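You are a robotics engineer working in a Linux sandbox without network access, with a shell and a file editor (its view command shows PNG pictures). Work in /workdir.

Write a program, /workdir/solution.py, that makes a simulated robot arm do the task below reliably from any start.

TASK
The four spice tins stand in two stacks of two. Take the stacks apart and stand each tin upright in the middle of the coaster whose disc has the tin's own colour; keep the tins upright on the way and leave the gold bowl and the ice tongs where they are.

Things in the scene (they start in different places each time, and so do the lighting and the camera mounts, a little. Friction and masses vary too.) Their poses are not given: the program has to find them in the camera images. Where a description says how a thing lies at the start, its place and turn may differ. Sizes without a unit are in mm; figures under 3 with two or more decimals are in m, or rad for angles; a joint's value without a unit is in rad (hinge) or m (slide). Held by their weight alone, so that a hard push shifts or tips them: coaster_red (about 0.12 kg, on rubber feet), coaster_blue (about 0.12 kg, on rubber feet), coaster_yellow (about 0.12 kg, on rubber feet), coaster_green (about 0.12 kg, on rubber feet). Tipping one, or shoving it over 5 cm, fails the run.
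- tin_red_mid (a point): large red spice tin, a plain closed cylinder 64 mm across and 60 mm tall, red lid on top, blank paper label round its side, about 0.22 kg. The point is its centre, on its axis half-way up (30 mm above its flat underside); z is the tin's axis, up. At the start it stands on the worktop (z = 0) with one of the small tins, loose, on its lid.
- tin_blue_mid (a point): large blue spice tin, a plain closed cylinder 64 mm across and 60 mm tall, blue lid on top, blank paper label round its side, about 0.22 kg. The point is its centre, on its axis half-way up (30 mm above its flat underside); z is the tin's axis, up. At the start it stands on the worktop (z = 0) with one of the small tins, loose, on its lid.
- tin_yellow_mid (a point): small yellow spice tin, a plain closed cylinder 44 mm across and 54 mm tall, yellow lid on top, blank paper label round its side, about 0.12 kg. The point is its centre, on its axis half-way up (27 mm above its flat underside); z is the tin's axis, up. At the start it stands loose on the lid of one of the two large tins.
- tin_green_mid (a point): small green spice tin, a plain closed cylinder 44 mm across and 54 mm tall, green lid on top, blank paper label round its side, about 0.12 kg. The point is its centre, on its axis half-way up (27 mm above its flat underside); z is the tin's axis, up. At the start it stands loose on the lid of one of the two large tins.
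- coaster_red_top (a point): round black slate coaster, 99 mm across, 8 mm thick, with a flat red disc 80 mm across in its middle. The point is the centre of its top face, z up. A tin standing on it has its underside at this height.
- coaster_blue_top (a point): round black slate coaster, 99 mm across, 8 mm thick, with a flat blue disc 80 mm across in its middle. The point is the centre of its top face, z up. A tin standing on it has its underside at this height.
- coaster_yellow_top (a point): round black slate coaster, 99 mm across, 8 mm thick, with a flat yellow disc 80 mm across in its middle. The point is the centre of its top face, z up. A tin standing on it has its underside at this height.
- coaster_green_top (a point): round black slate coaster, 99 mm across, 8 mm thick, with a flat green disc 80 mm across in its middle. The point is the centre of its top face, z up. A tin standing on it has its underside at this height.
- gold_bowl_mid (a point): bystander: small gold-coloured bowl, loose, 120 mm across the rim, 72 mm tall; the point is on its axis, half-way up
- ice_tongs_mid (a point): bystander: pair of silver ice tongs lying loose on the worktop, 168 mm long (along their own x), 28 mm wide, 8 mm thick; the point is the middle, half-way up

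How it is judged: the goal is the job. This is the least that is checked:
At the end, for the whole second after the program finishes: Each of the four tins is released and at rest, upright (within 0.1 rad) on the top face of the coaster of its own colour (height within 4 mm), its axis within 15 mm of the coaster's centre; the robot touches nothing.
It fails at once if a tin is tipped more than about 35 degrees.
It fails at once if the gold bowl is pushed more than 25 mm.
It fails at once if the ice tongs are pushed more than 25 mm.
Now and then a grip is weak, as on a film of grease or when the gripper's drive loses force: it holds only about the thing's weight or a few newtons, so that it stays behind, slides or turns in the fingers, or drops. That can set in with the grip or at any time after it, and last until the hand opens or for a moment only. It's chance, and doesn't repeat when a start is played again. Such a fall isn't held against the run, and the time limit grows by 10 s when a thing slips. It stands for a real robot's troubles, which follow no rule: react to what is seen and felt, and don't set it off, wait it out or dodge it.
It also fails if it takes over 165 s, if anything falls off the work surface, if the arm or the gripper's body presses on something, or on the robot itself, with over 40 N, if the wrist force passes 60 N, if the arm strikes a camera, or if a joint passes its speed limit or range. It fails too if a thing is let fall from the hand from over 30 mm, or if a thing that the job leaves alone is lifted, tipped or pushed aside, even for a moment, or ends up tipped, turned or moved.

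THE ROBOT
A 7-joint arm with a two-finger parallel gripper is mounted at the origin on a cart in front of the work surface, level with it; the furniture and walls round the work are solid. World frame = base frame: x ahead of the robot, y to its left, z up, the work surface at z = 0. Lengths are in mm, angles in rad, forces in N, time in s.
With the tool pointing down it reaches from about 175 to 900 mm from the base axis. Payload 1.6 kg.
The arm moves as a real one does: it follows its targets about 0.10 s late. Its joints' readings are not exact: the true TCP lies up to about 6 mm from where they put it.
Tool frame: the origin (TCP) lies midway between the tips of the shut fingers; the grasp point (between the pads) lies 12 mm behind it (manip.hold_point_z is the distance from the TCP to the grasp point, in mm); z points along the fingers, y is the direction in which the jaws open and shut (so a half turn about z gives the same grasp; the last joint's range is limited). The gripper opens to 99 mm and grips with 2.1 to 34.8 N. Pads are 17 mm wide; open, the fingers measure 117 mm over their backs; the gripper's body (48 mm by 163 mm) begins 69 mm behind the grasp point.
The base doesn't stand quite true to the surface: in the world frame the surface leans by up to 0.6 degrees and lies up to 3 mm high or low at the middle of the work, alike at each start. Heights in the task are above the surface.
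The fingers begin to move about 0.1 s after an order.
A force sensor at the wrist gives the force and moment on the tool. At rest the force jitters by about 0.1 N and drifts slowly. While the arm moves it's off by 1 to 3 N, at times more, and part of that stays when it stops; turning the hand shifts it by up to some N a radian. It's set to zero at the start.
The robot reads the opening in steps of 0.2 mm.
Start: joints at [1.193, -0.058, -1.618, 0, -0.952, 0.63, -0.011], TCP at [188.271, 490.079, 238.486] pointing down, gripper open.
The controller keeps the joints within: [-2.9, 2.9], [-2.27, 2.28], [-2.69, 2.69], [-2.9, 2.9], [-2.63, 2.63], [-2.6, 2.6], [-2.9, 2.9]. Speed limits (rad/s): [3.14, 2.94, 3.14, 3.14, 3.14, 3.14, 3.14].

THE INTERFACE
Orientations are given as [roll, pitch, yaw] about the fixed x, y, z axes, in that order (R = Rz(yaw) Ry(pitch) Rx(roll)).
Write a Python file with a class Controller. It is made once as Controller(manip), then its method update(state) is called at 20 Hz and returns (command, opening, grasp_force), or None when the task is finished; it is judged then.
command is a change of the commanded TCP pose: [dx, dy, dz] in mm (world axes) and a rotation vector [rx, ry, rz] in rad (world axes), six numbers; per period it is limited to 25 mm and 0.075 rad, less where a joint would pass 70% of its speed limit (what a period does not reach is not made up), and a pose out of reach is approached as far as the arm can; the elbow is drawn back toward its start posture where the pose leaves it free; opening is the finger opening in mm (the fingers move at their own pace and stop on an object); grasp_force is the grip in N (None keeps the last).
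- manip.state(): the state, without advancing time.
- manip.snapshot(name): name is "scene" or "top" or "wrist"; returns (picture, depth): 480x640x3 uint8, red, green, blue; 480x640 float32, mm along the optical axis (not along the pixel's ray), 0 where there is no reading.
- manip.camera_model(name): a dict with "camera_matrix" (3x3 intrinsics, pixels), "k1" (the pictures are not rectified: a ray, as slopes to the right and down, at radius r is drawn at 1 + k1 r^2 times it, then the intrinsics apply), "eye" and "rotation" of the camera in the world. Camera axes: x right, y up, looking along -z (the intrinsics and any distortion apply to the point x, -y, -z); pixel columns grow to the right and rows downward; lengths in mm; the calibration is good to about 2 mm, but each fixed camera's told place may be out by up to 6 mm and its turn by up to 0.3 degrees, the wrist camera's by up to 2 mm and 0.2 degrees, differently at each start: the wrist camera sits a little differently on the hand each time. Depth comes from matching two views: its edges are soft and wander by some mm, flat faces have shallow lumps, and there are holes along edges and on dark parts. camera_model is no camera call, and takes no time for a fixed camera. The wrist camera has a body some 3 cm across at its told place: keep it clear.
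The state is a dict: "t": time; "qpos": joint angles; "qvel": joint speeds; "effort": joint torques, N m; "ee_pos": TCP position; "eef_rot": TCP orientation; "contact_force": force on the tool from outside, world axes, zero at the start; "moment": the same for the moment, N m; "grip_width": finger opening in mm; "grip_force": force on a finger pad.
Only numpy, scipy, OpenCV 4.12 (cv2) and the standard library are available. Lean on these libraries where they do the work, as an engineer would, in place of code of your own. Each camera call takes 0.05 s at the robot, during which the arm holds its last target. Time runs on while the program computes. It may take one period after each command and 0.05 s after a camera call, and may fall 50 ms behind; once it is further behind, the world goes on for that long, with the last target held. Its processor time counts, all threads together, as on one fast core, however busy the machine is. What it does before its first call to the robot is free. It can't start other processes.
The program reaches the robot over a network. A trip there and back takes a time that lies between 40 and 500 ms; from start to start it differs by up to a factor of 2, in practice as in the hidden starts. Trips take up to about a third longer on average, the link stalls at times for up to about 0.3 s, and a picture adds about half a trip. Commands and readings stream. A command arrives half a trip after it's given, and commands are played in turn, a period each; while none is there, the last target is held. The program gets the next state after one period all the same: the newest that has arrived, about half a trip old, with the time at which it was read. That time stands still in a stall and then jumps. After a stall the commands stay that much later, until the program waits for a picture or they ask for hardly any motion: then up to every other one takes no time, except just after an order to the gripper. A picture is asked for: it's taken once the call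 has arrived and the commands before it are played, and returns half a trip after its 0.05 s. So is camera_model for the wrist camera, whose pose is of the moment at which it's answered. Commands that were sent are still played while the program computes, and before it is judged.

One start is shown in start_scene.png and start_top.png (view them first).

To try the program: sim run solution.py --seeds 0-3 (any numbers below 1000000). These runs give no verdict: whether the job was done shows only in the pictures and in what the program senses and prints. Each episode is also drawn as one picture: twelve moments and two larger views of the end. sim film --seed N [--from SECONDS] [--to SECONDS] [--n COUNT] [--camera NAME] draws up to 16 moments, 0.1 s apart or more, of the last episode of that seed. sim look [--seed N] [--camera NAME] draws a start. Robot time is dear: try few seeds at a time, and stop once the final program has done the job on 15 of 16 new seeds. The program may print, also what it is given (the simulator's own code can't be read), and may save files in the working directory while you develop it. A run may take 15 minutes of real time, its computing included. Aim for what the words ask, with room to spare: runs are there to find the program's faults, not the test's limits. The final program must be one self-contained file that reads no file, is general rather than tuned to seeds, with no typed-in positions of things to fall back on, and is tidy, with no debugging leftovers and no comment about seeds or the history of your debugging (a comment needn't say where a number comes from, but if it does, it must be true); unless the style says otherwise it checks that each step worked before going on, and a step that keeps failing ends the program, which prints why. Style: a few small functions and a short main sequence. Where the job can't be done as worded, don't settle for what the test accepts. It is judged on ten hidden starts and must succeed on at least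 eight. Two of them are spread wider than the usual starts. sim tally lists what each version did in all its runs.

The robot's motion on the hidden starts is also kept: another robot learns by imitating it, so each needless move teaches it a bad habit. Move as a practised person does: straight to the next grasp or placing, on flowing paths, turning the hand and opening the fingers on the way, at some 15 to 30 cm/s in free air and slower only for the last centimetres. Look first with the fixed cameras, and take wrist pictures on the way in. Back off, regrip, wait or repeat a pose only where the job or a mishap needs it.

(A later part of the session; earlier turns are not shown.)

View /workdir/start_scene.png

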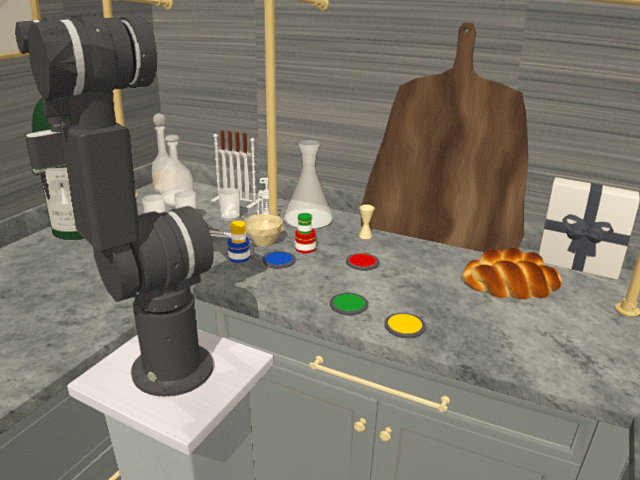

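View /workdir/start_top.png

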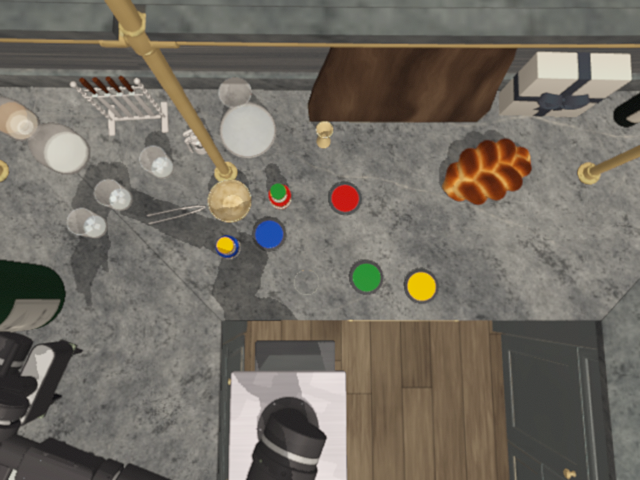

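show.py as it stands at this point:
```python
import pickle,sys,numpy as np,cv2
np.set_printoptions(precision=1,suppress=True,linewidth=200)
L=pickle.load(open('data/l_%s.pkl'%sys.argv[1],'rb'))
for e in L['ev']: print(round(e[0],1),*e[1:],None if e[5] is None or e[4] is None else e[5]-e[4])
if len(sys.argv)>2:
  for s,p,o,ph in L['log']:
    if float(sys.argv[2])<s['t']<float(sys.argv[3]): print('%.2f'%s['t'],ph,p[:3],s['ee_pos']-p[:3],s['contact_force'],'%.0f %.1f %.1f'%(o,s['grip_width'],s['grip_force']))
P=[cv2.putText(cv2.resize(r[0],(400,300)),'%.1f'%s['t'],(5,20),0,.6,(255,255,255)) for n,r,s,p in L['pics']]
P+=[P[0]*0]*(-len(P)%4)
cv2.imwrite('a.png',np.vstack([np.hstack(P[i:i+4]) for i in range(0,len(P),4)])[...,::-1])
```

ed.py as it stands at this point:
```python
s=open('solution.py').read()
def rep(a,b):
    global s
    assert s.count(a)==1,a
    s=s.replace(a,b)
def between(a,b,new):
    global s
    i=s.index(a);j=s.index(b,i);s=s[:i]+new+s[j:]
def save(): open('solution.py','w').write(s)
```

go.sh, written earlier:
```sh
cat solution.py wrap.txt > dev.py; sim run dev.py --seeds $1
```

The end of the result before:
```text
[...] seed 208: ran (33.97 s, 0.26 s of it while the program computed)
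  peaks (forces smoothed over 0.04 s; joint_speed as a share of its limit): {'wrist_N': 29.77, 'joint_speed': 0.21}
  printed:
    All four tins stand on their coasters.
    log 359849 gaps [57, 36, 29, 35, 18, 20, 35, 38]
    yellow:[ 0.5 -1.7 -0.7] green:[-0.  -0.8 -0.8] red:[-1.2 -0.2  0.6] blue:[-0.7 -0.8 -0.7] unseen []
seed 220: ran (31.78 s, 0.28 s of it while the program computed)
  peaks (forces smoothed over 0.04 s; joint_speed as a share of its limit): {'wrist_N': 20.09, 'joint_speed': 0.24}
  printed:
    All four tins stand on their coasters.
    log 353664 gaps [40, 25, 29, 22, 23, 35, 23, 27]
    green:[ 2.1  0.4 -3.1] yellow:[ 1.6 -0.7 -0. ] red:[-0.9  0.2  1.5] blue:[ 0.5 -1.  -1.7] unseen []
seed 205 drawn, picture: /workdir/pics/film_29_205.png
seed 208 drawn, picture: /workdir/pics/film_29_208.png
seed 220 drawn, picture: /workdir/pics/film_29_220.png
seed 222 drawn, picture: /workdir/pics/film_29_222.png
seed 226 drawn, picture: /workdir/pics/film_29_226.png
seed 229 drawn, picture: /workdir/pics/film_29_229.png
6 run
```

```bash
cd /workdir; cat > pk.py <<'E'
import pickle,sys,numpy as np,itertools
for k in sys.argv[1:]:
  L=pickle.load(open('data/l_%s.pkl'%k,'rb'))
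  print(k,[(ph[:3],round(g[0][0]['t'],1),round(float(max(np.linalg.norm(x[0]['contact_force']) for x in g)))) for ph,g in ((a,list(b)) for a,b in itertools.groupby(L['log'],lambda x:x[3]))])
E
python3 pk.py 359849 353664 330885; python3 show.py 359849 0 99 > o.txt; head -16 o.txt; grep -n -B14 -A4 -m3 -E ' (2[0-9]|3[0-9])\.[0-9 ]\] [0-9]+ [0-9.]+ [0-9.]+$' o.txt
```

View /workdir/pics/film_29_229.png

```text
359849 [('rea', 0.1, 2), ('gra', 2.6, 2), ('car', 4.1, 2), ('set', 7.1, 2), ('rel', 8.4, 12), ('rea', 8.7, 3), ('gra', 11.1, 2), ('car', 12.9, 3), ('set', 14.9, 29), ('rel', 15.8, 30), ('rea', 16.2, 3), ('gra', 18.6, 1), ('car', 20.1, 4), ('set', 21.9, 3), ('rel', 22.9, 20), ('rea', 23.1, 2), ('gra', 25.6, 5), ('car', 27.1, 4), ('set', 30.3, 3), ('rel', 31.4, 9)]
353664 [('rea', 0.1, 2), ('gra', 2.7, 1), ('car', 4.2, 3), ('set', 6.1, 2), ('rel', 7.5, 11), ('rea', 7.8, 2), ('gra', 9.4, 2), ('car', 10.9, 3), ('set', 12.6, 2), ('rel', 13.6, 3), ('rea', 13.9, 2), ('gra', 15.8, 1), ('car', 17.4, 4), ('set', 19.7, 3), ('rel', 20.9, 27), ('rea', 21.1, 3), ('gra', 23.1, 2), ('car', 24.7, 3), ('set', 27.8, 2), ('rel', 29.2, 17)]
330885 [('rea', 0.1, 4), ('gra', 2.5, 2), ('car', 4.2, 2), ('set', 6.9, 2), ('rel', 7.9, 5), ('rea', 8.1, 2), ('gra', 10.2, 3), ('car', 11.8, 3), ('set', 13.4, 2), ('rel', 14.9, 20), ('rea', 15.2, 2), ('gra', 17.6, 3), ('car', 19.2, 4), ('set', 21.6, 3), ('rel', 22.6, 4), ('rea', 22.9, 3), ('gra', 24.6, 1), ('car', 26.3, 3), ('set', 28.1, 3), ('rel', 29.6, 13)]
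2.7 reach yellow 22.0 [585.8 316.  110.9] [585.5 322.2 112.2] [-0.2  6.3  1.2]
7.3 set_down yellow 40.0 [ 481.5 -274.3    9.9] [ 482.1 -274.9    9.2] [ 0.6 -0.6 -0.7]
7.3 set_down yellow 22.0 [ 481.5 -274.3   88.9] [ 480.8 -274.    87.9] [-0.6  0.3 -1. ]
8.9 release yellow 22.0 [ 482.1 -274.9   63.2] [ 482.6 -276.6   62.5] [ 0.5 -1.7 -0.7]
11.6 reach green 22.0 [630.7 132.2 110.4] [630.5 130.8 112.7] [-0.2 -1.4  2.2]
15.2 set_down green 40.0 [ 560.9 -150.9    8.9] [ 560.4 -153.7    8.9] [-0.5 -2.7 -0.1]
15.2 set_down green 22.0 [ 560.9 -150.9   87.9] [ 560.6 -150.4   87.1] [-0.4  0.5 -0.8]
16.6 release green 22.0 [ 560.4 -153.7   62.9] [ 560.4 -154.5   62.1] [-0.  -0.8 -0.8]
18.9 reach red 32.0 [630.7 132.2  56.4] [627.4 130.3  59. ] [-3.3 -1.9  2.5]
22.1 set_down red 40.0 [417.6 -29.4   9.5] [418.6 -34.9   8.6] [ 1.  -5.5 -0.8]
22.1 set_down red 32.0 [417.6 -29.4  94.5] [417.8 -29.2  93.5] [ 0.2  0.2 -1. ]
23.3 release red 32.0 [418.6 -34.9  68.6] [417.4 -35.1  69.2] [-1.2 -0.2  0.6]
25.8 reach blue 32.0 [585.5 322.2  58.2] [585.4 319.4  58.6] [-0.1 -2.8  0.4]
30.8 set_down blue 40.0 [ 622.6 -317.4    9.2] [ 621.  -318.3    8.2] [-1.6 -0.9 -1.1]
30.8 set_down blue 32.0 [ 622.6 -317.4   94.2] [ 622.8 -316.8   93.8] [ 0.2  0.6 -0.5]
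31.9 release blue 32.0 [ 621.  -318.3   68.2] [ 620.3 -319.1   67.5] [-0.7 -0.8 -0.7]
286-14.83 carry [ 560.9 -150.9   54.2] [ 1.   3.2 22.4] [-0.  -0.2 -2.1] 0 42.6 16.0
287-14.88 carry [ 560.9 -150.9   53.9] [-0.4  2.  14. ] [-0.4 -0.9 -3.3] 0 42.6 16.0
288-14.93 set_down [ 560.9 -151.2   53.5] [-1.3  1.9  8.5] [-0.8 -0.1 -2.7] 0 42.6 16.0
289-15.20 set_down [ 560.9 -151.6   52.7] [0.2 1.7 1.5] [-0.1  0.5 -0.9] 0 42.6 13.2
290-15.25 set_down [ 560.9 -152.3   51.3] [0.5 2.3 3.4] [ 0.5 -0.  -2.5] 0 43.0 16.0
291-15.31 set_down [ 560.8 -152.9   49. ] [0.6 2.8 5.8] [ 0.2  0.4 -1.4] 0 43.0 16.0
292-15.36 set_down [ 560.8 -153.5   45.9] [0.8 3.1 8.9] [ 0.2  0.1 -0.9] 0 43.0 16.0
293-15.40 set_down [ 560.8 -153.9   42.4] [ 1.   3.2 12.3] [ 0.3  0.1 -0.7] 0 43.0 16.0
294-15.45 set_down [ 560.7 -154.1   38.7] [ 1.4  2.7 15.3] [ 0.3 -0.3 -0.9] 0 43.0 16.0
295-15.50 set_down [ 560.7 -154.2   35.4] [ 1.6  1.9 17. ] [ 0.9 -0.1 -0.5] 0 43.0 16.0
296-15.53 set_down [ 560.7 -154.2   32.7] [ 1.7  1.5 18.1] [ 0.3  0.6 -0.8] 0 43.0 16.0
297-15.59 set_down [ 560.7 -154.2   30.9] [ 1.3  0.8 15.9] [ 0.3  0.3 -0. ] 0 43.0 16.0
298-15.66 set_down [ 560.7 -154.2   29.9] [ 0.7  0.4 11.5] [ 0.5 -0.8 -0.8] 0 43.0 16.0
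299-15.70 set_down [ 560.7 -154.2   29.4] [0.2 0.4 8.5] [-0.2  0.5 -1. ] 0 43.0 16.0
300:15.75 set_down [ 560.7 -154.2   35.6] [0.6 0.2 0. ] [-4.1  1.7 29.1] 0 43.0 15.9
301:15.80 release [ 560.7 -154.2   35.6] [ 0.6  0.1 -0.6] [-4.8  2.3 29.6] 68 43.0 15.9
302:15.80 release [ 560.7 -154.2   35.6] [ 0.6  0.1 -0.6] [-4.8  2.3 29.6] 68 43.0 15.9
303-15.80 release [ 560.7 -154.2   35.6] [ 0.6  0.1 -0.6] [-4.8  2.3 29.6] 68 43.0 15.9
304-15.80 release [ 560.7 -154.2   35.6] [ 0.6  0.1 -0.6] [-4.8  2.3 29.6] 68 43.0 15.9
305-15.80 release [ 560.7 -154.2   35.6] [ 0.6  0.1 -0.6] [-4.8  2.3 29.6] 68 43.0 15.9
306-16.06 release [ 560.7 -154.2   35.6] [ 0.8  0.1 -0.3] [ 0.5  0.  -1.3] 68 43.0 16.0
```

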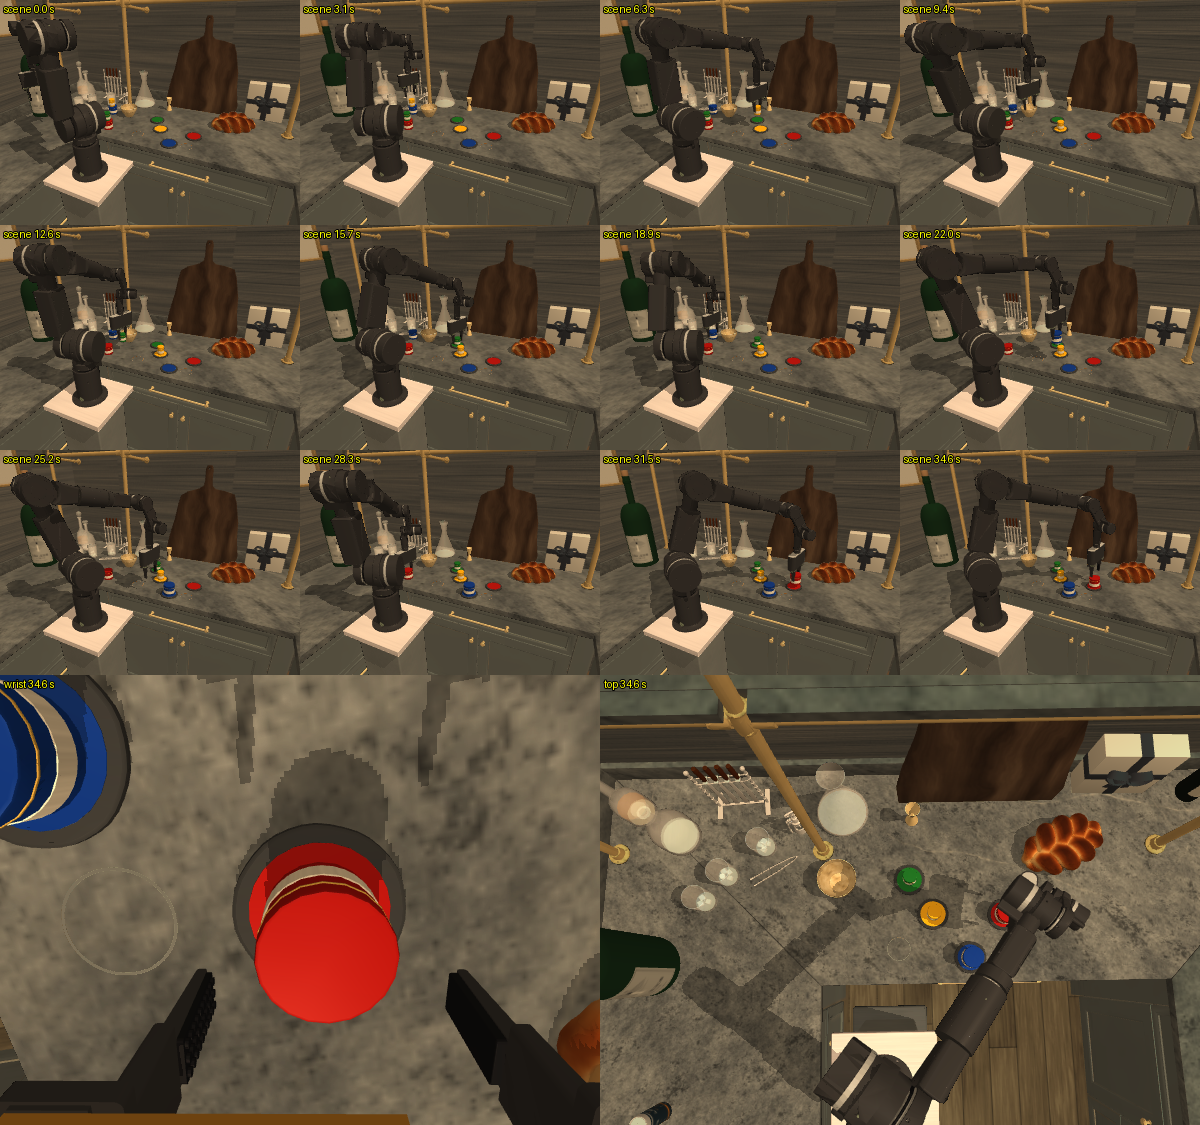

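```bash
cd /workdir; sed -n '18,48p;112,165p;290,470p' solution.py; awk 'length>105' solution.py; wc -l solution.py
```

```text

LARGE, SMALL = (32.0, 60.0), (22.0, 54.0)  # radius, height
SIZES = {"red": LARGE, "blue": LARGE, "yellow": SMALL, "green": SMALL}
# Hue, its spread and the least chroma, which is higher for the warm colours because
# glare tints dark neighbours orange.
PAINTS = {"red": (0, 8, 48), "blue": (110, 14, 22), "yellow": (26, 12, 62), "green": (63, 18, 20)}
BRASS_PURITY = 215  # saturation plus chroma; gold and brass are duller yellows than this
DISC_RADIUS = 40.0
BOWL_HEIGHT = 72.0

PERIOD = 0.05
FREE, NEAR, GROPING = (280, 800), (130, 400), (30, 400)  # speed, acceleration
POSE_SCALE = np.array([1, 1, 1, 220.0])      # a radian of turn counts as this much travel
MAX_TWIST = 2.6                              # of the last joint
GRIP_FORCE = 16.0
GRIP_DEPTH = 34.0                            # fingertips below the lid
FINGER_GAP = 12.0                            # between an open finger and the tin
HOVER = 25.0                                 # gap left where the wrist picture is taken
MARGIN = 28.0                                # room wanted round the hand
SEARCH_HEIGHT = 180.0                        # from which to look for a lost tin
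TOUCH_FORCE, BUMP_FORCE = 4.0, 10.0
ATTEMPTS = 4

# The robot as upright columns (x, y, radius, underside above the TCP). HAND turns
# with the yaw (body, camera); WRIST has its x pointing away from the base.
HAND = [(0, y, 28, 72) for y in (-60, -30, 0, 30, 60)] + [(-82, -11, 22, 128), (-50, -11, 22, 128)]
WRIST = [(0, y, 27, 280) for y in (0, -30, -60, -92)] + [(-70, y, 45, 380) for y in (-30, 40)]


class Mishap(Exception):
    """A step went wrong and may be tried again."""
        self.rays = np.dstack([right, -down, -np.ones_like(right)])

    def look(self):
        picture, depth = self.manip.snapshot(self.name)
        eye, turn = self.eye, self.turn
        if self.name == "wrist":
            state = self.manip.state()
            tool = matrix(state["eef_rot"])
            eye, turn = state["ee_pos"] + tool @ eye, tool @ turn
        depth = cv2.medianBlur(depth, 5)
        depth[depth == 0] = np.nan
        points = cv2.transform(self.rays * depth[..., None], np.c_[turn, eye])
        return View(cv2.cvtColor(picture, cv2.COLOR_RGB2HSV), points, eye, self.focal)


def colour_mask(hsv, colour):
    hue, spread, least_chroma = PAINTS[colour]
    near_hue = abs((np.arange(256) - hue + 90) % 180 - 90) <= spread
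    chroma = cv2.multiply(hsv[..., 1], hsv[..., 2], scale=1 / 255)
    return near_hue[hsv[..., 0]] & (hsv[..., 1] > 65) & (chroma > least_chroma)


def fit_disc(points, view, radius):
    """Fit a roughly level disc to the top of a patch: (centre, share of it seen), or None."""
    mean = points.mean(0, dtype=float)
    pixel = np.linalg.norm(mean - view.eye) / view.focal
    points, eye = points - mean, view.eye - mean
    design = np.c_[points[:, :2], np.ones(len(points))]
    plane = np.array([0, 0, np.percentile(points[:, 2], 70)])
    for _ in range(4):
        flat = abs(design @ plane - points[:, 2]) < 1.5 + 2 * pixel
        if flat.sum() < 20:
            return None
        if radius == DISC_RADIUS:  # a coaster lies level, a lid may lean
            plane[2] = np.median(points[flat, 2])
        else:
            plane = np.linalg.lstsq(design[flat], points[flat, 2], rcond=None)[0]
    normal, rays = np.r_[-plane[:2], 1], points[flat] - eye
    face = eye + rays * ((plane[2] - eye @ normal) / (rays @ normal))[:, None]
    rim = cv2.convexHull(face[:, :2].astype(np.float32))[:, 0]
    middle, extent = cv2.minEnclosingCircle(rim)
    radius -= pixel  # soft depth edges eat into the rim
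    fit = least_squares(lambda centre: apart(rim, centre) - radius, middle,
                        loss="soft_l1", f_scale=0.5 + pixel)
    if (np.hypot(*plane[:2]) > 0.5 or not 0.7 < extent / radius < 1.3
            or np.median(abs(fit.fun)) > 1 + 2 * pixel):
        return None
    return mean + [*fit.x, plane @ [*fit.x, 1]], cv2.contourArea(rim) / (np.pi * radius ** 2)


def find_disc(view, colour, radius, heights, near=None):
    """Centre of the fullest, purest disc of this colour and size between two heights, or None."""
    z = view.points[..., 2]
    mask = colour_mask(view.hsv, colour) & (z > heights[0]) & (z < heights[1])
    yaws = start[3] + 0.2 * np.arange(-18, 19)
    goals = np.array([[*goal, yaw] for yaw in yaws if abs(yaw - untwisted) < MAX_TWIST])
    turning = 25 * abs(goals[:, 3] - start[3])
    best_goals = np.argsort(rate(goals[:, None])[0] + turning)[:4]
    bows = [pair for pair in product((0, -40, 40, -85, 85, -140, 140), repeat=2)
            if pair[0] * pair[1] >= 0 and abs(pair[0] - pair[1]) <= 100]
    options = list(product(best_goals, (0, 110, 135, 165, 200), bows))
    controls = np.array([arch(start, raised(goals[i], descent), lift, *shape) for i, *shape in options])
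    paths = curve(controls, 36)
    under_way = paths[:, 7:]  # the first fifth only rises from where the hand is
    cost, gap = rate(np.concatenate([under_way, raised(paths[:, -1:], -descent)], 1))
    cost += np.linalg.norm(np.diff(paths * POSE_SCALE, axis=1), axis=2).sum(1)
    cost += [0.2 * (abs(first) + abs(second)) for *_, (first, second) in options]
    best = np.argmin(cost)
    if gap[best] < -3:
        raise Failure(f"there is no clear way to {goal.round()}")
    return curve(controls[best], 200)


def pace(path, speed, acceleration):
    """One pose a period along the path, from rest to rest, easing off in the bends."""
    steps = np.diff(path * POSE_SCALE, axis=0)
    ds = np.linalg.norm(steps, axis=1) + 1e-9
    bend = np.linalg.norm(np.diff(steps / ds[:, None], axis=0), axis=1) / ds[1:] + 1e-9
    cap = np.r_[0, np.minimum(speed ** 2, 1.5 * acceleration / bend), 0]
    gain = 2 * acceleration * np.r_[0, np.cumsum(ds)]
    v = np.sqrt(np.minimum(np.minimum.accumulate(cap - gain) + gain,
                           np.minimum.accumulate((cap + gain)[::-1])[::-1] - gain).clip(1e-9))
    times = np.r_[0, np.cumsum(2 * ds / (v[1:] + v[:-1]))]
    ticks = np.arange(0, times[-1] + 3 * PERIOD, PERIOD)
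    poses = np.column_stack([np.interp(ticks, times, axis) for axis in path.T])
    return uniform_filter1d(poses, 5, axis=0, mode="nearest")


def best_order(tins, start):
    """The order with the least empty-handed travel that takes upper tins before lower ones."""
    def travel(order):
        if any(later.stands_on(tin) for i, tin in enumerate(order) for later in order[i + 1:]):
            return np.inf
        return sum(apart(at, tin.lid) for at, tin in zip([start] + [t.coaster for t in order], order))
    return min(permutations(tins), key=travel)


# ---------------------------------------------------------------- acting

class Controller:
    """The steps are generators that yield the next commanded pose once a period."""

    def __init__(self, manip):
        self.manip, self.state = manip, manip.state()
        self.cameras = {name: Camera(manip, name) for name in ("wrist", "top", "scene")}
        self.pose = np.r_[self.state["ee_pos"], self.state["eef_rot"][2] % -(2 * np.pi)]
        self.step = np.zeros(4)
        self.opening = self.state["grip_width"]
        self.tins, self.obstacles, self.aligned = [], None, False
        self.job = self.main()

    def update(self, state):
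        self.state = state
        try:
            pose = next(self.job)
        except StopIteration:
            return None
        except Failure as failure:
            print(f"Stopped: {failure}.")
            return None
        self.step, self.pose = pose - self.pose, pose
        return [*self.step[:3], 0, 0, self.step[3]], self.opening, GRIP_FORCE

    def main(self):
        self.look_round()
        while waiting := [tin for tin in self.tins if not tin.placed]:
            unfinished = [tin for tin in waiting if tin.mishaps]
            tin = best_order(unfinished or waiting, self.pose)[0]
            try:
                yield from self.reach(tin)
                yield from self.grasp(tin)
                yield from self.carry(tin)
                yield from self.set_down(tin)
                yield from self.release(tin)
            except Mishap as mishap:
                yield from self.recover(tin, mishap)
        yield from self.rise(self.lift_needed())
        print("All four tins stand on their coasters.")

    def look_round(self):
        for _ in range(ATTEMPTS):
            view = self.look("top")
            try:
                self.tins = survey(view)
                self.obstacles = Obstacles(view, self.tins, self.pose)
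                return
            except Mishap as mishap:
                print(f"From above, {mishap}.")
        raise Failure("the tins and coasters were not all found")

    def reach(self, tin):
        """Swing to just above the tin and measure its lid from there."""
        path = self.plan(tin, raised(tin.lid, -GRIP_DEPTH), GRIP_DEPTH + HOVER, holding=False)
        for pose in pace(path, *FREE):
            if apart(pose, path[0]) > 30:
                self.opening = tin.opening
            yield pose
        lid = find_near(self.look("wrist"), tin.colour, tin.radius, tin.lid, 20)
        if lid is None:
            raise Mishap("its lid is not where it was expected")
        if not self.aligned:
            self.align(lid - tin.lid)
        tin.lid = lid

    def align(self, shift):
        """Take the top camera's mounting error out of everything it reports."""
        for tin in self.tins:
            tin.lid, tin.coaster = tin.lid + shift, tin.coaster + shift
        self.obstacles.origin += shift[:2]
        self.cameras["top"].eye = self.cameras["top"].eye + shift
        self.aligned = True

    def grasp(self, tin):
        """Go down round the tin and close, again if the pads feel a feeble grip."""
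        self.opening = tin.opening
        if (yield from self.lower(raised(tin.lid, -GRIP_DEPTH), NEAR, BUMP_FORCE)):
            raise Mishap("the fingers met something on the way down")
        for _ in range(2):
            self.opening = 0
            yield from self.wait(lambda: self.state["grip_width"] < 2 * tin.radius + 3, 1.5)
            firm = yield from self.wait(lambda: self.state["grip_force"] > GRIP_FORCE / 2, 0.2)
            if not self.holds(tin):
                raise Mishap("the fingers did not close on it")
            if firm:
                return
            print(f"The {tin.colour} tin: the grip feels weak.")
            yield from self.let_go(tin)
        raise Mishap("the grip stays weak")

    def carry(self, tin):
        path = self.plan(tin, raised(tin.coaster, tin.height - GRIP_DEPTH), HOVER, holding=True)
        for pose in pace(path, *FREE):
            self.check_hold(tin)
            yield pose

    def set_down(self, tin):
        """See how the tin sits in the hand and where the coaster is, then lower until it bears."""
        view = self.look("wrist")
        coaster = find_near(view, tin.colour, DISC_RADIUS, tin.coaster, 12)
        if coaster is not None:
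            tin.coaster = coaster
        as_gripped = raised(self.pose[:3], GRIP_DEPTH)
        lid = find_near(view, tin.colour, tin.radius, as_gripped, GRIP_DEPTH)
        goal = self.pose[:3] + raised(tin.coaster, tin.height - 0.5) - (as_gripped if lid is None else lid)
        bearing = self.upward_force() + 1.5
        if (yield from self.lower(goal, GROPING if lid is None else NEAR, TOUCH_FORCE, held=tin)):
            return
        yield from self.wait(lambda: self.upward_force() > bearing, 0.12)
        while self.upward_force() < bearing and self.pose[2] > goal[2] - 5:
            yield raised(self.pose, -0.6)

    def release(self, tin):
        """Let go, and check the result while the fingers finish opening."""
        yield from self.let_go(tin)
        view = self.look("wrist")
        lid = find_near(view, tin.colour, tin.radius, raised(tin.coaster, tin.height), 10)
        if lid is not None:
            tin.lid = lid
        if not tin.placed:
            raise Mishap("it does not stand in the middle of its coaster")

    def recover(self, tin, mishap):
        """Brake, open the hand and see where the tin has got to."""
        print(f"The {tin.colour} tin: {mishap}.")
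        self.opening = tin.opening
        while np.linalg.norm(self.step * POSE_SCALE) > 1:
            yield self.pose + self.step * [0.6, 0.6, 0.6 * (self.step[2] > 0), 0.6]
        yield from self.let_go(tin)
        if not self.find_again(tin, "wrist"):
            yield from self.rise(SEARCH_HEIGHT - self.pose[2])
            if not any(self.find_again(tin, name) for name in self.cameras):
                raise Failure(f"the {tin.colour} tin is nowhere to be seen standing upright")
        tin.mishaps += 1
        if tin.mishaps >= ATTEMPTS and not tin.placed:
            raise Failure(f"{ATTEMPTS} attempts at the {tin.colour} tin went wrong")
        goal = self.pose[:3] + raised(tin.coaster, tin.height - 0.5) - (as_gripped if lid is None else lid)
537 solution.py
```

```bash
cd /workdir; python3 - <<'E'
from ed import *
rep('''        goal = self.pose[:3] + raised(tin.coaster, tin.height - 0.5) - (as_gripped if lid is None else lid)
''','''        lid, tempo = (as_gripped, GROPING) if lid is None else (lid, NEAR)
        goal = self.pose[:3] + raised(tin.coaster, tin.height - 0.5) - lid
''')
rep('GROPING if lid is None else NEAR, TOUCH','tempo, TOUCH')
save()
E
sim run solution.py --seeds 1000-1007 | grep -v drawn
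```

```text
seed 1000: ran (34.17 s, 0.43 s of it while the program computed)
  peaks (forces smoothed over 0.04 s; joint_speed as a share of its limit): {'wrist_N': 16.32, 'joint_speed': 0.2}
  printed:
    All four tins stand on their coasters.
seed 1001: ran (30.82 s, 0.21 s of it while the program computed)
  peaks (forces smoothed over 0.04 s; joint_speed as a share of its limit): {'wrist_N': 15.58, 'joint_speed': 0.27}
  printed:
    All four tins stand on their coasters.
seed 1002: ran (31.48 s, 0.32 s of it while the program computed)
  peaks (forces smoothed over 0.04 s; joint_speed as a share of its limit): {'wrist_N': 18.48, 'joint_speed': 0.25}
  printed:
    All four tins stand on their coasters.
seed 1003: ran (30.67 s, 0.38 s of it while the program computed)
  peaks (forces smoothed over 0.04 s; joint_speed as a share of its limit): {'wrist_N': 12.52, 'joint_speed': 0.23}
  printed:
    All four tins stand on their coasters.
seed 1004: ran (32.32 s, 0.21 s of it while the program computed)
  peaks (forces smoothed over 0.04 s; joint_speed as a share of its limit): {'wrist_N': 17.46, 'joint_speed': 0.2}
  printed:
    All four tins stand on their coasters.
seed 1005: ran (35.01 s, 0.26 s of it while the program computed)
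  peaks (forces smoothed over 0.04 s; joint_speed as a share of its limit): {'wrist_N': 14.61, 'joint_speed': 0.23}
  printed:
    The red tin: it slipped out of the fingers.
    All four tins stand on their coasters.
seed 1006: ran (34.24 s, 0.19 s of it while the program computed)
  peaks (forces smoothed over 0.04 s; joint_speed as a share of its limit): {'wrist_N': 13.09, 'joint_speed': 0.21}
  printed:
    All four tins stand on their coasters.
seed 1007: ran (32.1 s, 0.17 s of it while the program computed)
  peaks (forces smoothed over 0.04 s; joint_speed as a share of its limit): {'wrist_N': 14.86, 'joint_speed': 0.25}
  printed:
    All four tins stand on their coasters.
8 run
```

```bash
cd /workdir; sim run solution.py --seeds 1008-1015 | grep -v drawn; sim film --seed 1000 --n 2 --camera top; python3 -c "
import cv2,glob
for f in glob.glob('pics/part*1000*'): print(f,cv2.imread(f).shape)"
```

```text
seed 1008: ran (33.5 s, 0.24 s of it while the program computed)
  peaks (forces smoothed over 0.04 s; joint_speed as a share of its limit): {'wrist_N': 13.99, 'joint_speed': 0.25}
  printed:
    All four tins stand on their coasters.
seed 1009: ran (32.82 s, 0.19 s of it while the program computed)
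  peaks (forces smoothed over 0.04 s; joint_speed as a share of its limit): {'wrist_N': 12.08, 'joint_speed': 0.27}
  printed:
    All four tins stand on their coasters.
seed 1010: ran (33.32 s, 0.24 s of it while the program computed)
  peaks (forces smoothed over 0.04 s; joint_speed as a share of its limit): {'wrist_N': 15.95, 'joint_speed': 0.28}
  printed:
    All four tins stand on their coasters.
seed 1011: ran (38.22 s, 0.33 s of it while the program computed)
  peaks (forces smoothed over 0.04 s; joint_speed as a share of its limit): {'wrist_N': 15.02, 'joint_speed': 0.28}
  printed:
    The blue tin: it slipped out of the fingers.
    All four tins stand on their coasters.
seed 1012: ran (32.27 s, 0.29 s of it while the program computed)
  peaks (forces smoothed over 0.04 s; joint_speed as a share of its limit): {'wrist_N': 17.09, 'joint_speed': 0.25}
  printed:
    All four tins stand on their coasters.
seed 1013: ran (30.39 s, 0.29 s of it while the program computed)
  peaks (forces smoothed over 0.04 s; joint_speed as a share of its limit): {'wrist_N': 11.67, 'joint_speed': 0.29}
  printed:
    All four tins stand on their coasters.
seed 1014: ran (34.98 s, 0.24 s of it while the program computed)
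  peaks (forces smoothed over 0.04 s; joint_speed as a share of its limit): {'wrist_N': 19.14, 'joint_speed': 0.2}
  printed:
    All four tins stand on their coasters.
seed 1015: ran (31.92 s, 0.31 s of it while the program computed)
  peaks (forces smoothed over 0.04 s; joint_speed as a share of its limit): {'wrist_N': 12.23, 'joint_speed': 0.39}
  printed:
    All four tins stand on their coasters.
8 run
picture: /workdir/pics/part_1_1000.png
pics/part_1_1000.png (450, 1200, 3)
```

```bash
cd /workdir; for i in $(seq 1001 1015); do sim film --seed $i --n 2 --camera top >/dev/null; done; python3 - <<'E'
import cv2,glob,numpy as np
T=[];S=[]
for i in range(1000,1016):
    p=cv2.imread(glob.glob(f'pics/part*_{i}.png')[0]);a,b=p[110:300,90:470],p[110:300,690:1070]
    T.append(np.hstack([b,cv2.convertScaleAbs(cv2.absdiff(a,b),alpha=3)]))
    S.append(cv2.resize(cv2.imread(glob.glob(f'pics/film*_{i}.png')[0])[530:630,980:1150],None,fx=2.2,fy=2.2))
cv2.imwrite('a.png',np.vstack([np.hstack(T[i:i+2]) for i in range(0,16,2)]))
cv2.imwrite('b.png',np.vstack([np.hstack(S[i:i+4]) for i in range(0,16,4)]))
E
sim tally | tail -15
```

View /workdir/a.png

View /workdir/b.png

```text
version 1, grab.py: 8 runs, on seeds 0-7; peak wrist force 0 N, highest fall 0 mm, largest shift of a thing to be left alone 0 mm
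version 2, probe.py: 1 runs, on seeds 0; peak wrist force 0 N, highest fall 0 mm, largest shift of a thing to be left alone 0 mm
version 3, dev.py: 2 runs, on seeds 3-4; peak wrist force 15 N, highest fall 0 mm, largest shift of a thing to be left alone 0 mm
version 4, dev.py: 6 runs, on seeds 10-15; peak wrist force 27 N, highest fall 0 mm, largest shift of a thing to be left alone 0 mm
version 5, inj.py: 3 runs, on seeds 0-2; peak wrist force 2 N, highest fall 84 mm, largest shift of a thing to be left alone 0 mm
version 6, inj.py: 3 runs, on seeds 0-2; peak wrist force 16 N, highest fall 85 mm, largest shift of a thing to be left alone 1 mm
version 7, dev.py: 6 runs, on seeds 205,208,220,222,226,229; peak wrist force 30 N, highest fall 0 mm, largest shift of a thing to be left alone 0 mm
version 8, solution.py as it stands: 16 runs, on seeds 1000-1015; peak wrist force 19 N, highest fall 21 mm, largest shift of a thing to be left alone 0 mm
```

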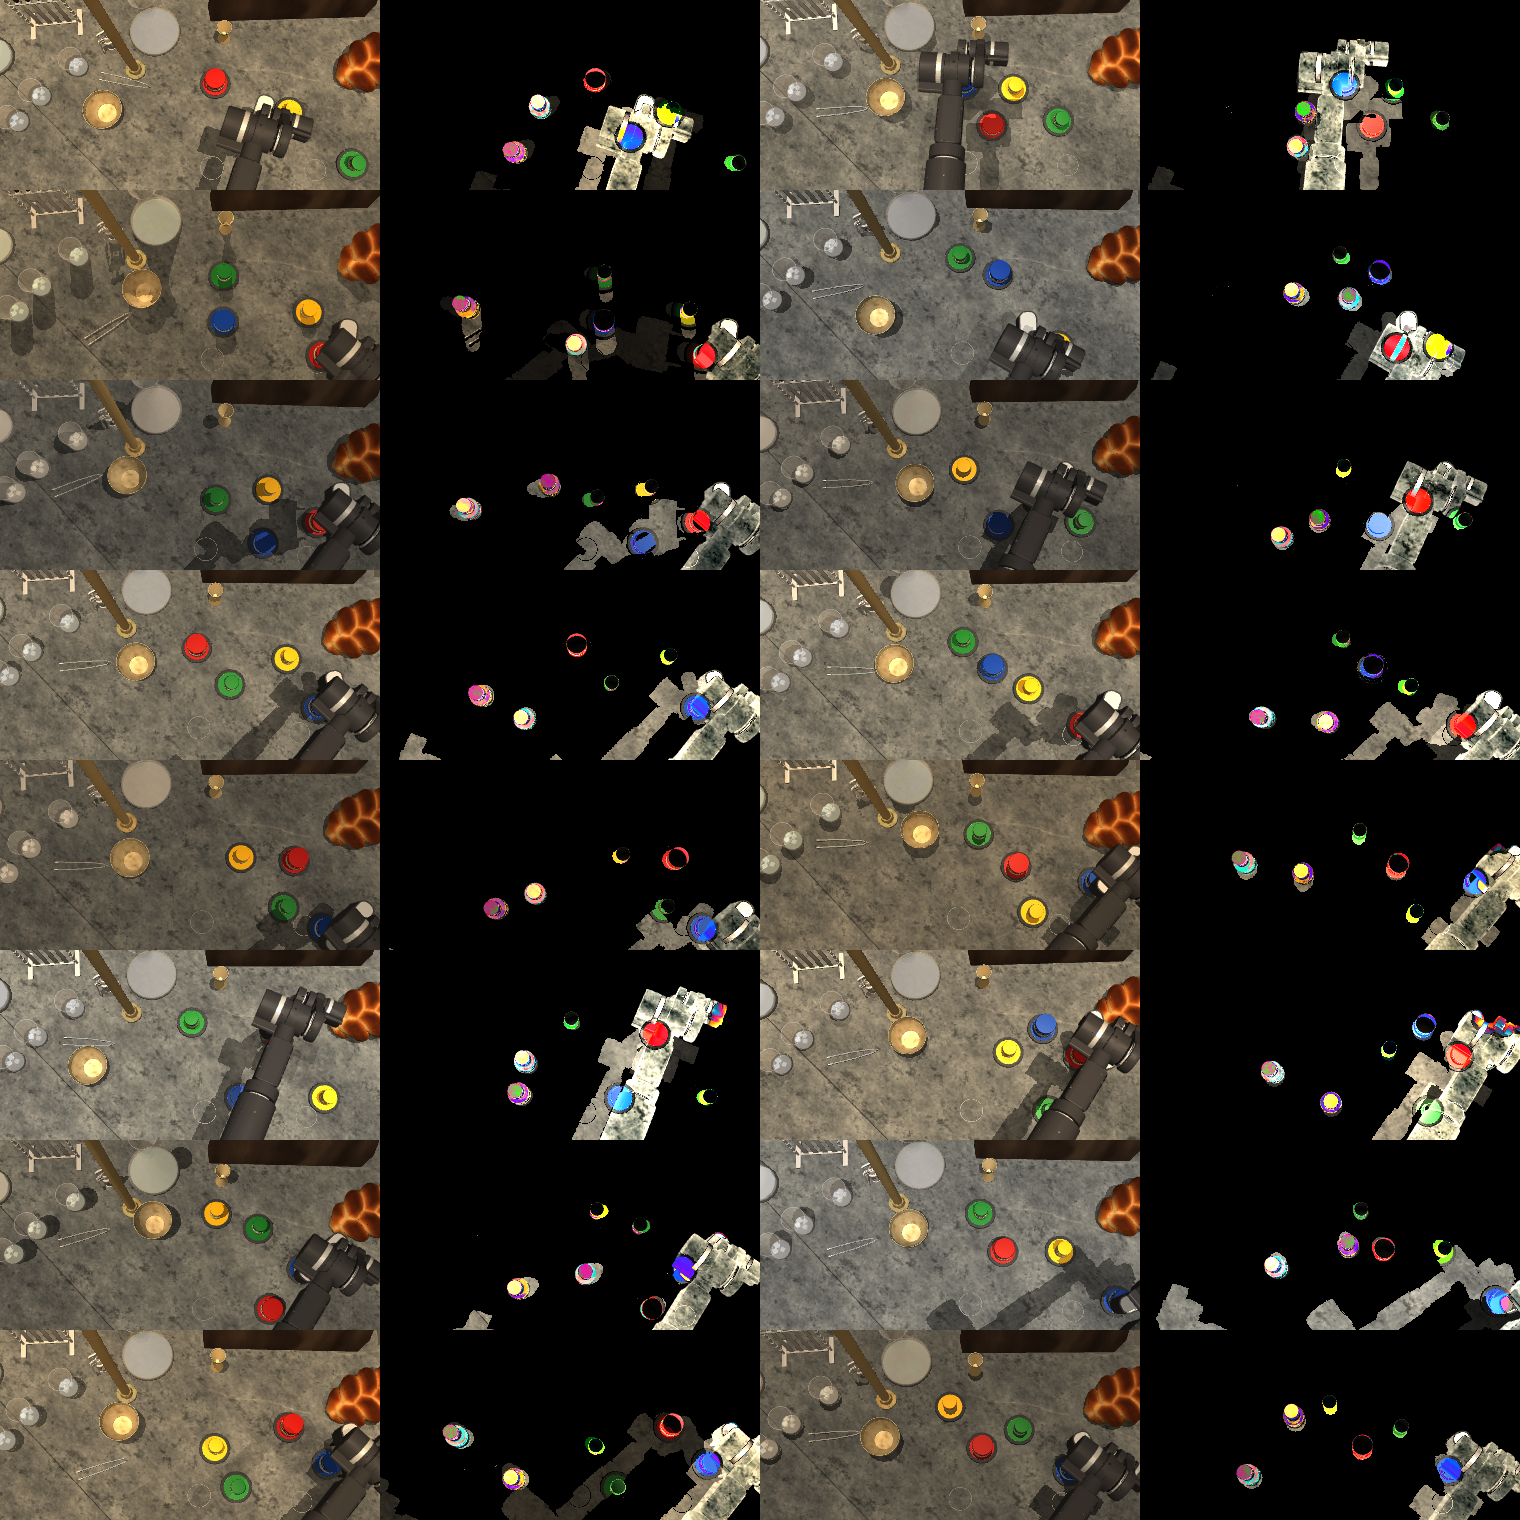

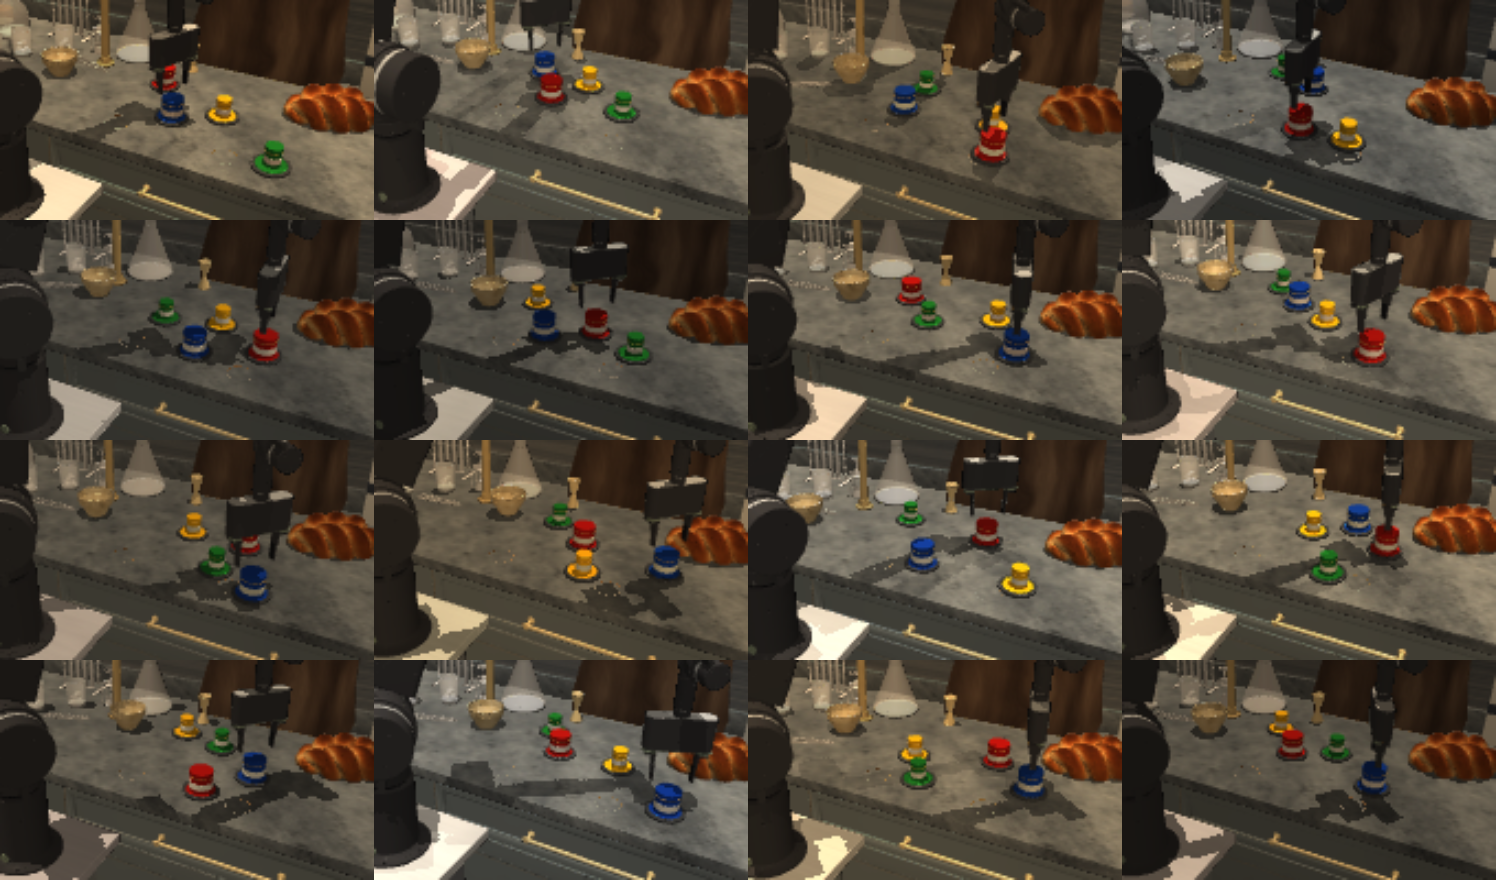

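```bash
cd /workdir; sim film --seed 1005 --from 9 --to 33 --n 16 --camera wrist; sim film --seed 1011 --from 10 --to 36 --n 16 --camera wrist; python3 -c "
import cv2,glob,os,numpy as np
cv2.imwrite('a.png',np.vstack([cv2.imread(max(glob.glob(f'pics/part*_{i}.png'),key=os.path.getmtime)) for i in (1005,1011)]))"
```

View /workdir/a.png

```text
picture: /workdir/pics/part_17_1005.png
picture: /workdir/pics/part_18_1011.png
```

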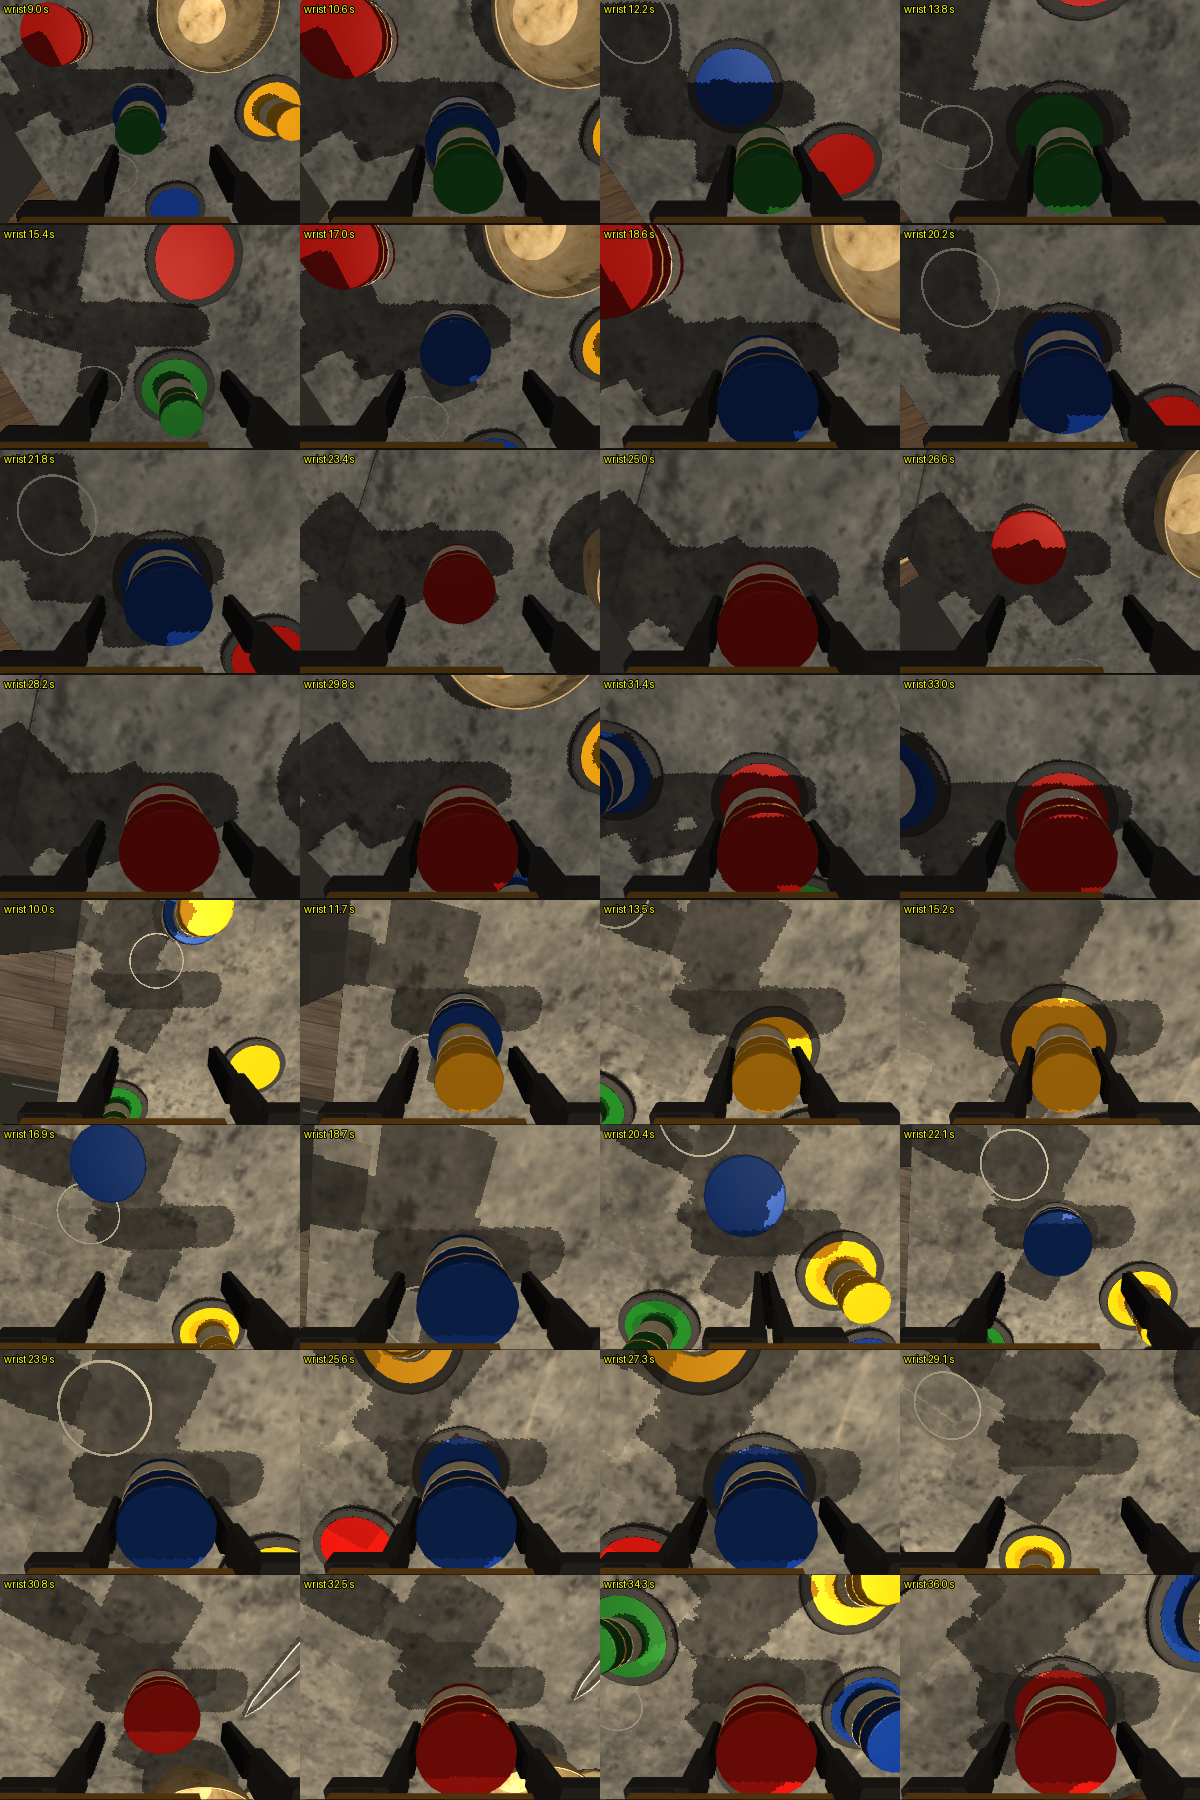

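```bash
cd /workdir; cp $(sim film --seed 1011 --from 19.4 --to 20.5 --n 12 --camera wrist | awk '{print $2}') a.png; mkdir -p dev; mv *.txt go.sh $(ls *.py | grep -v solution.py) dev/; ls
```

View /workdir/a.png

```text
a.png
b.png
data
dev
pics
solution.py
start_scene.png
start_top.png
```

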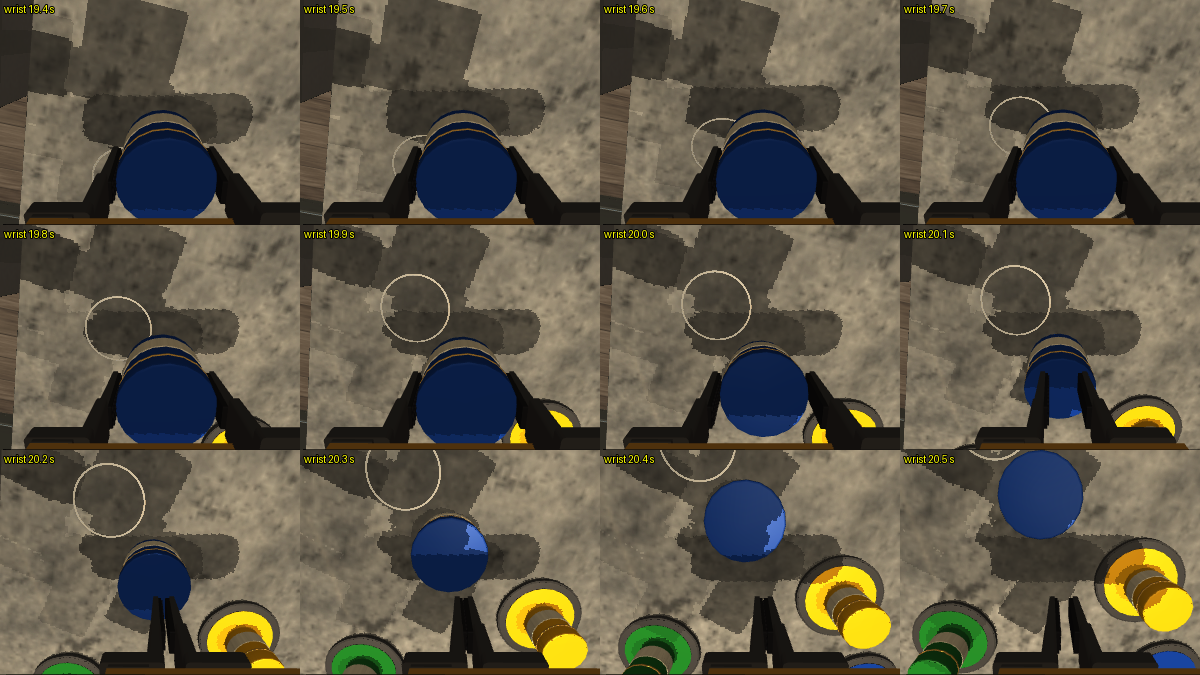

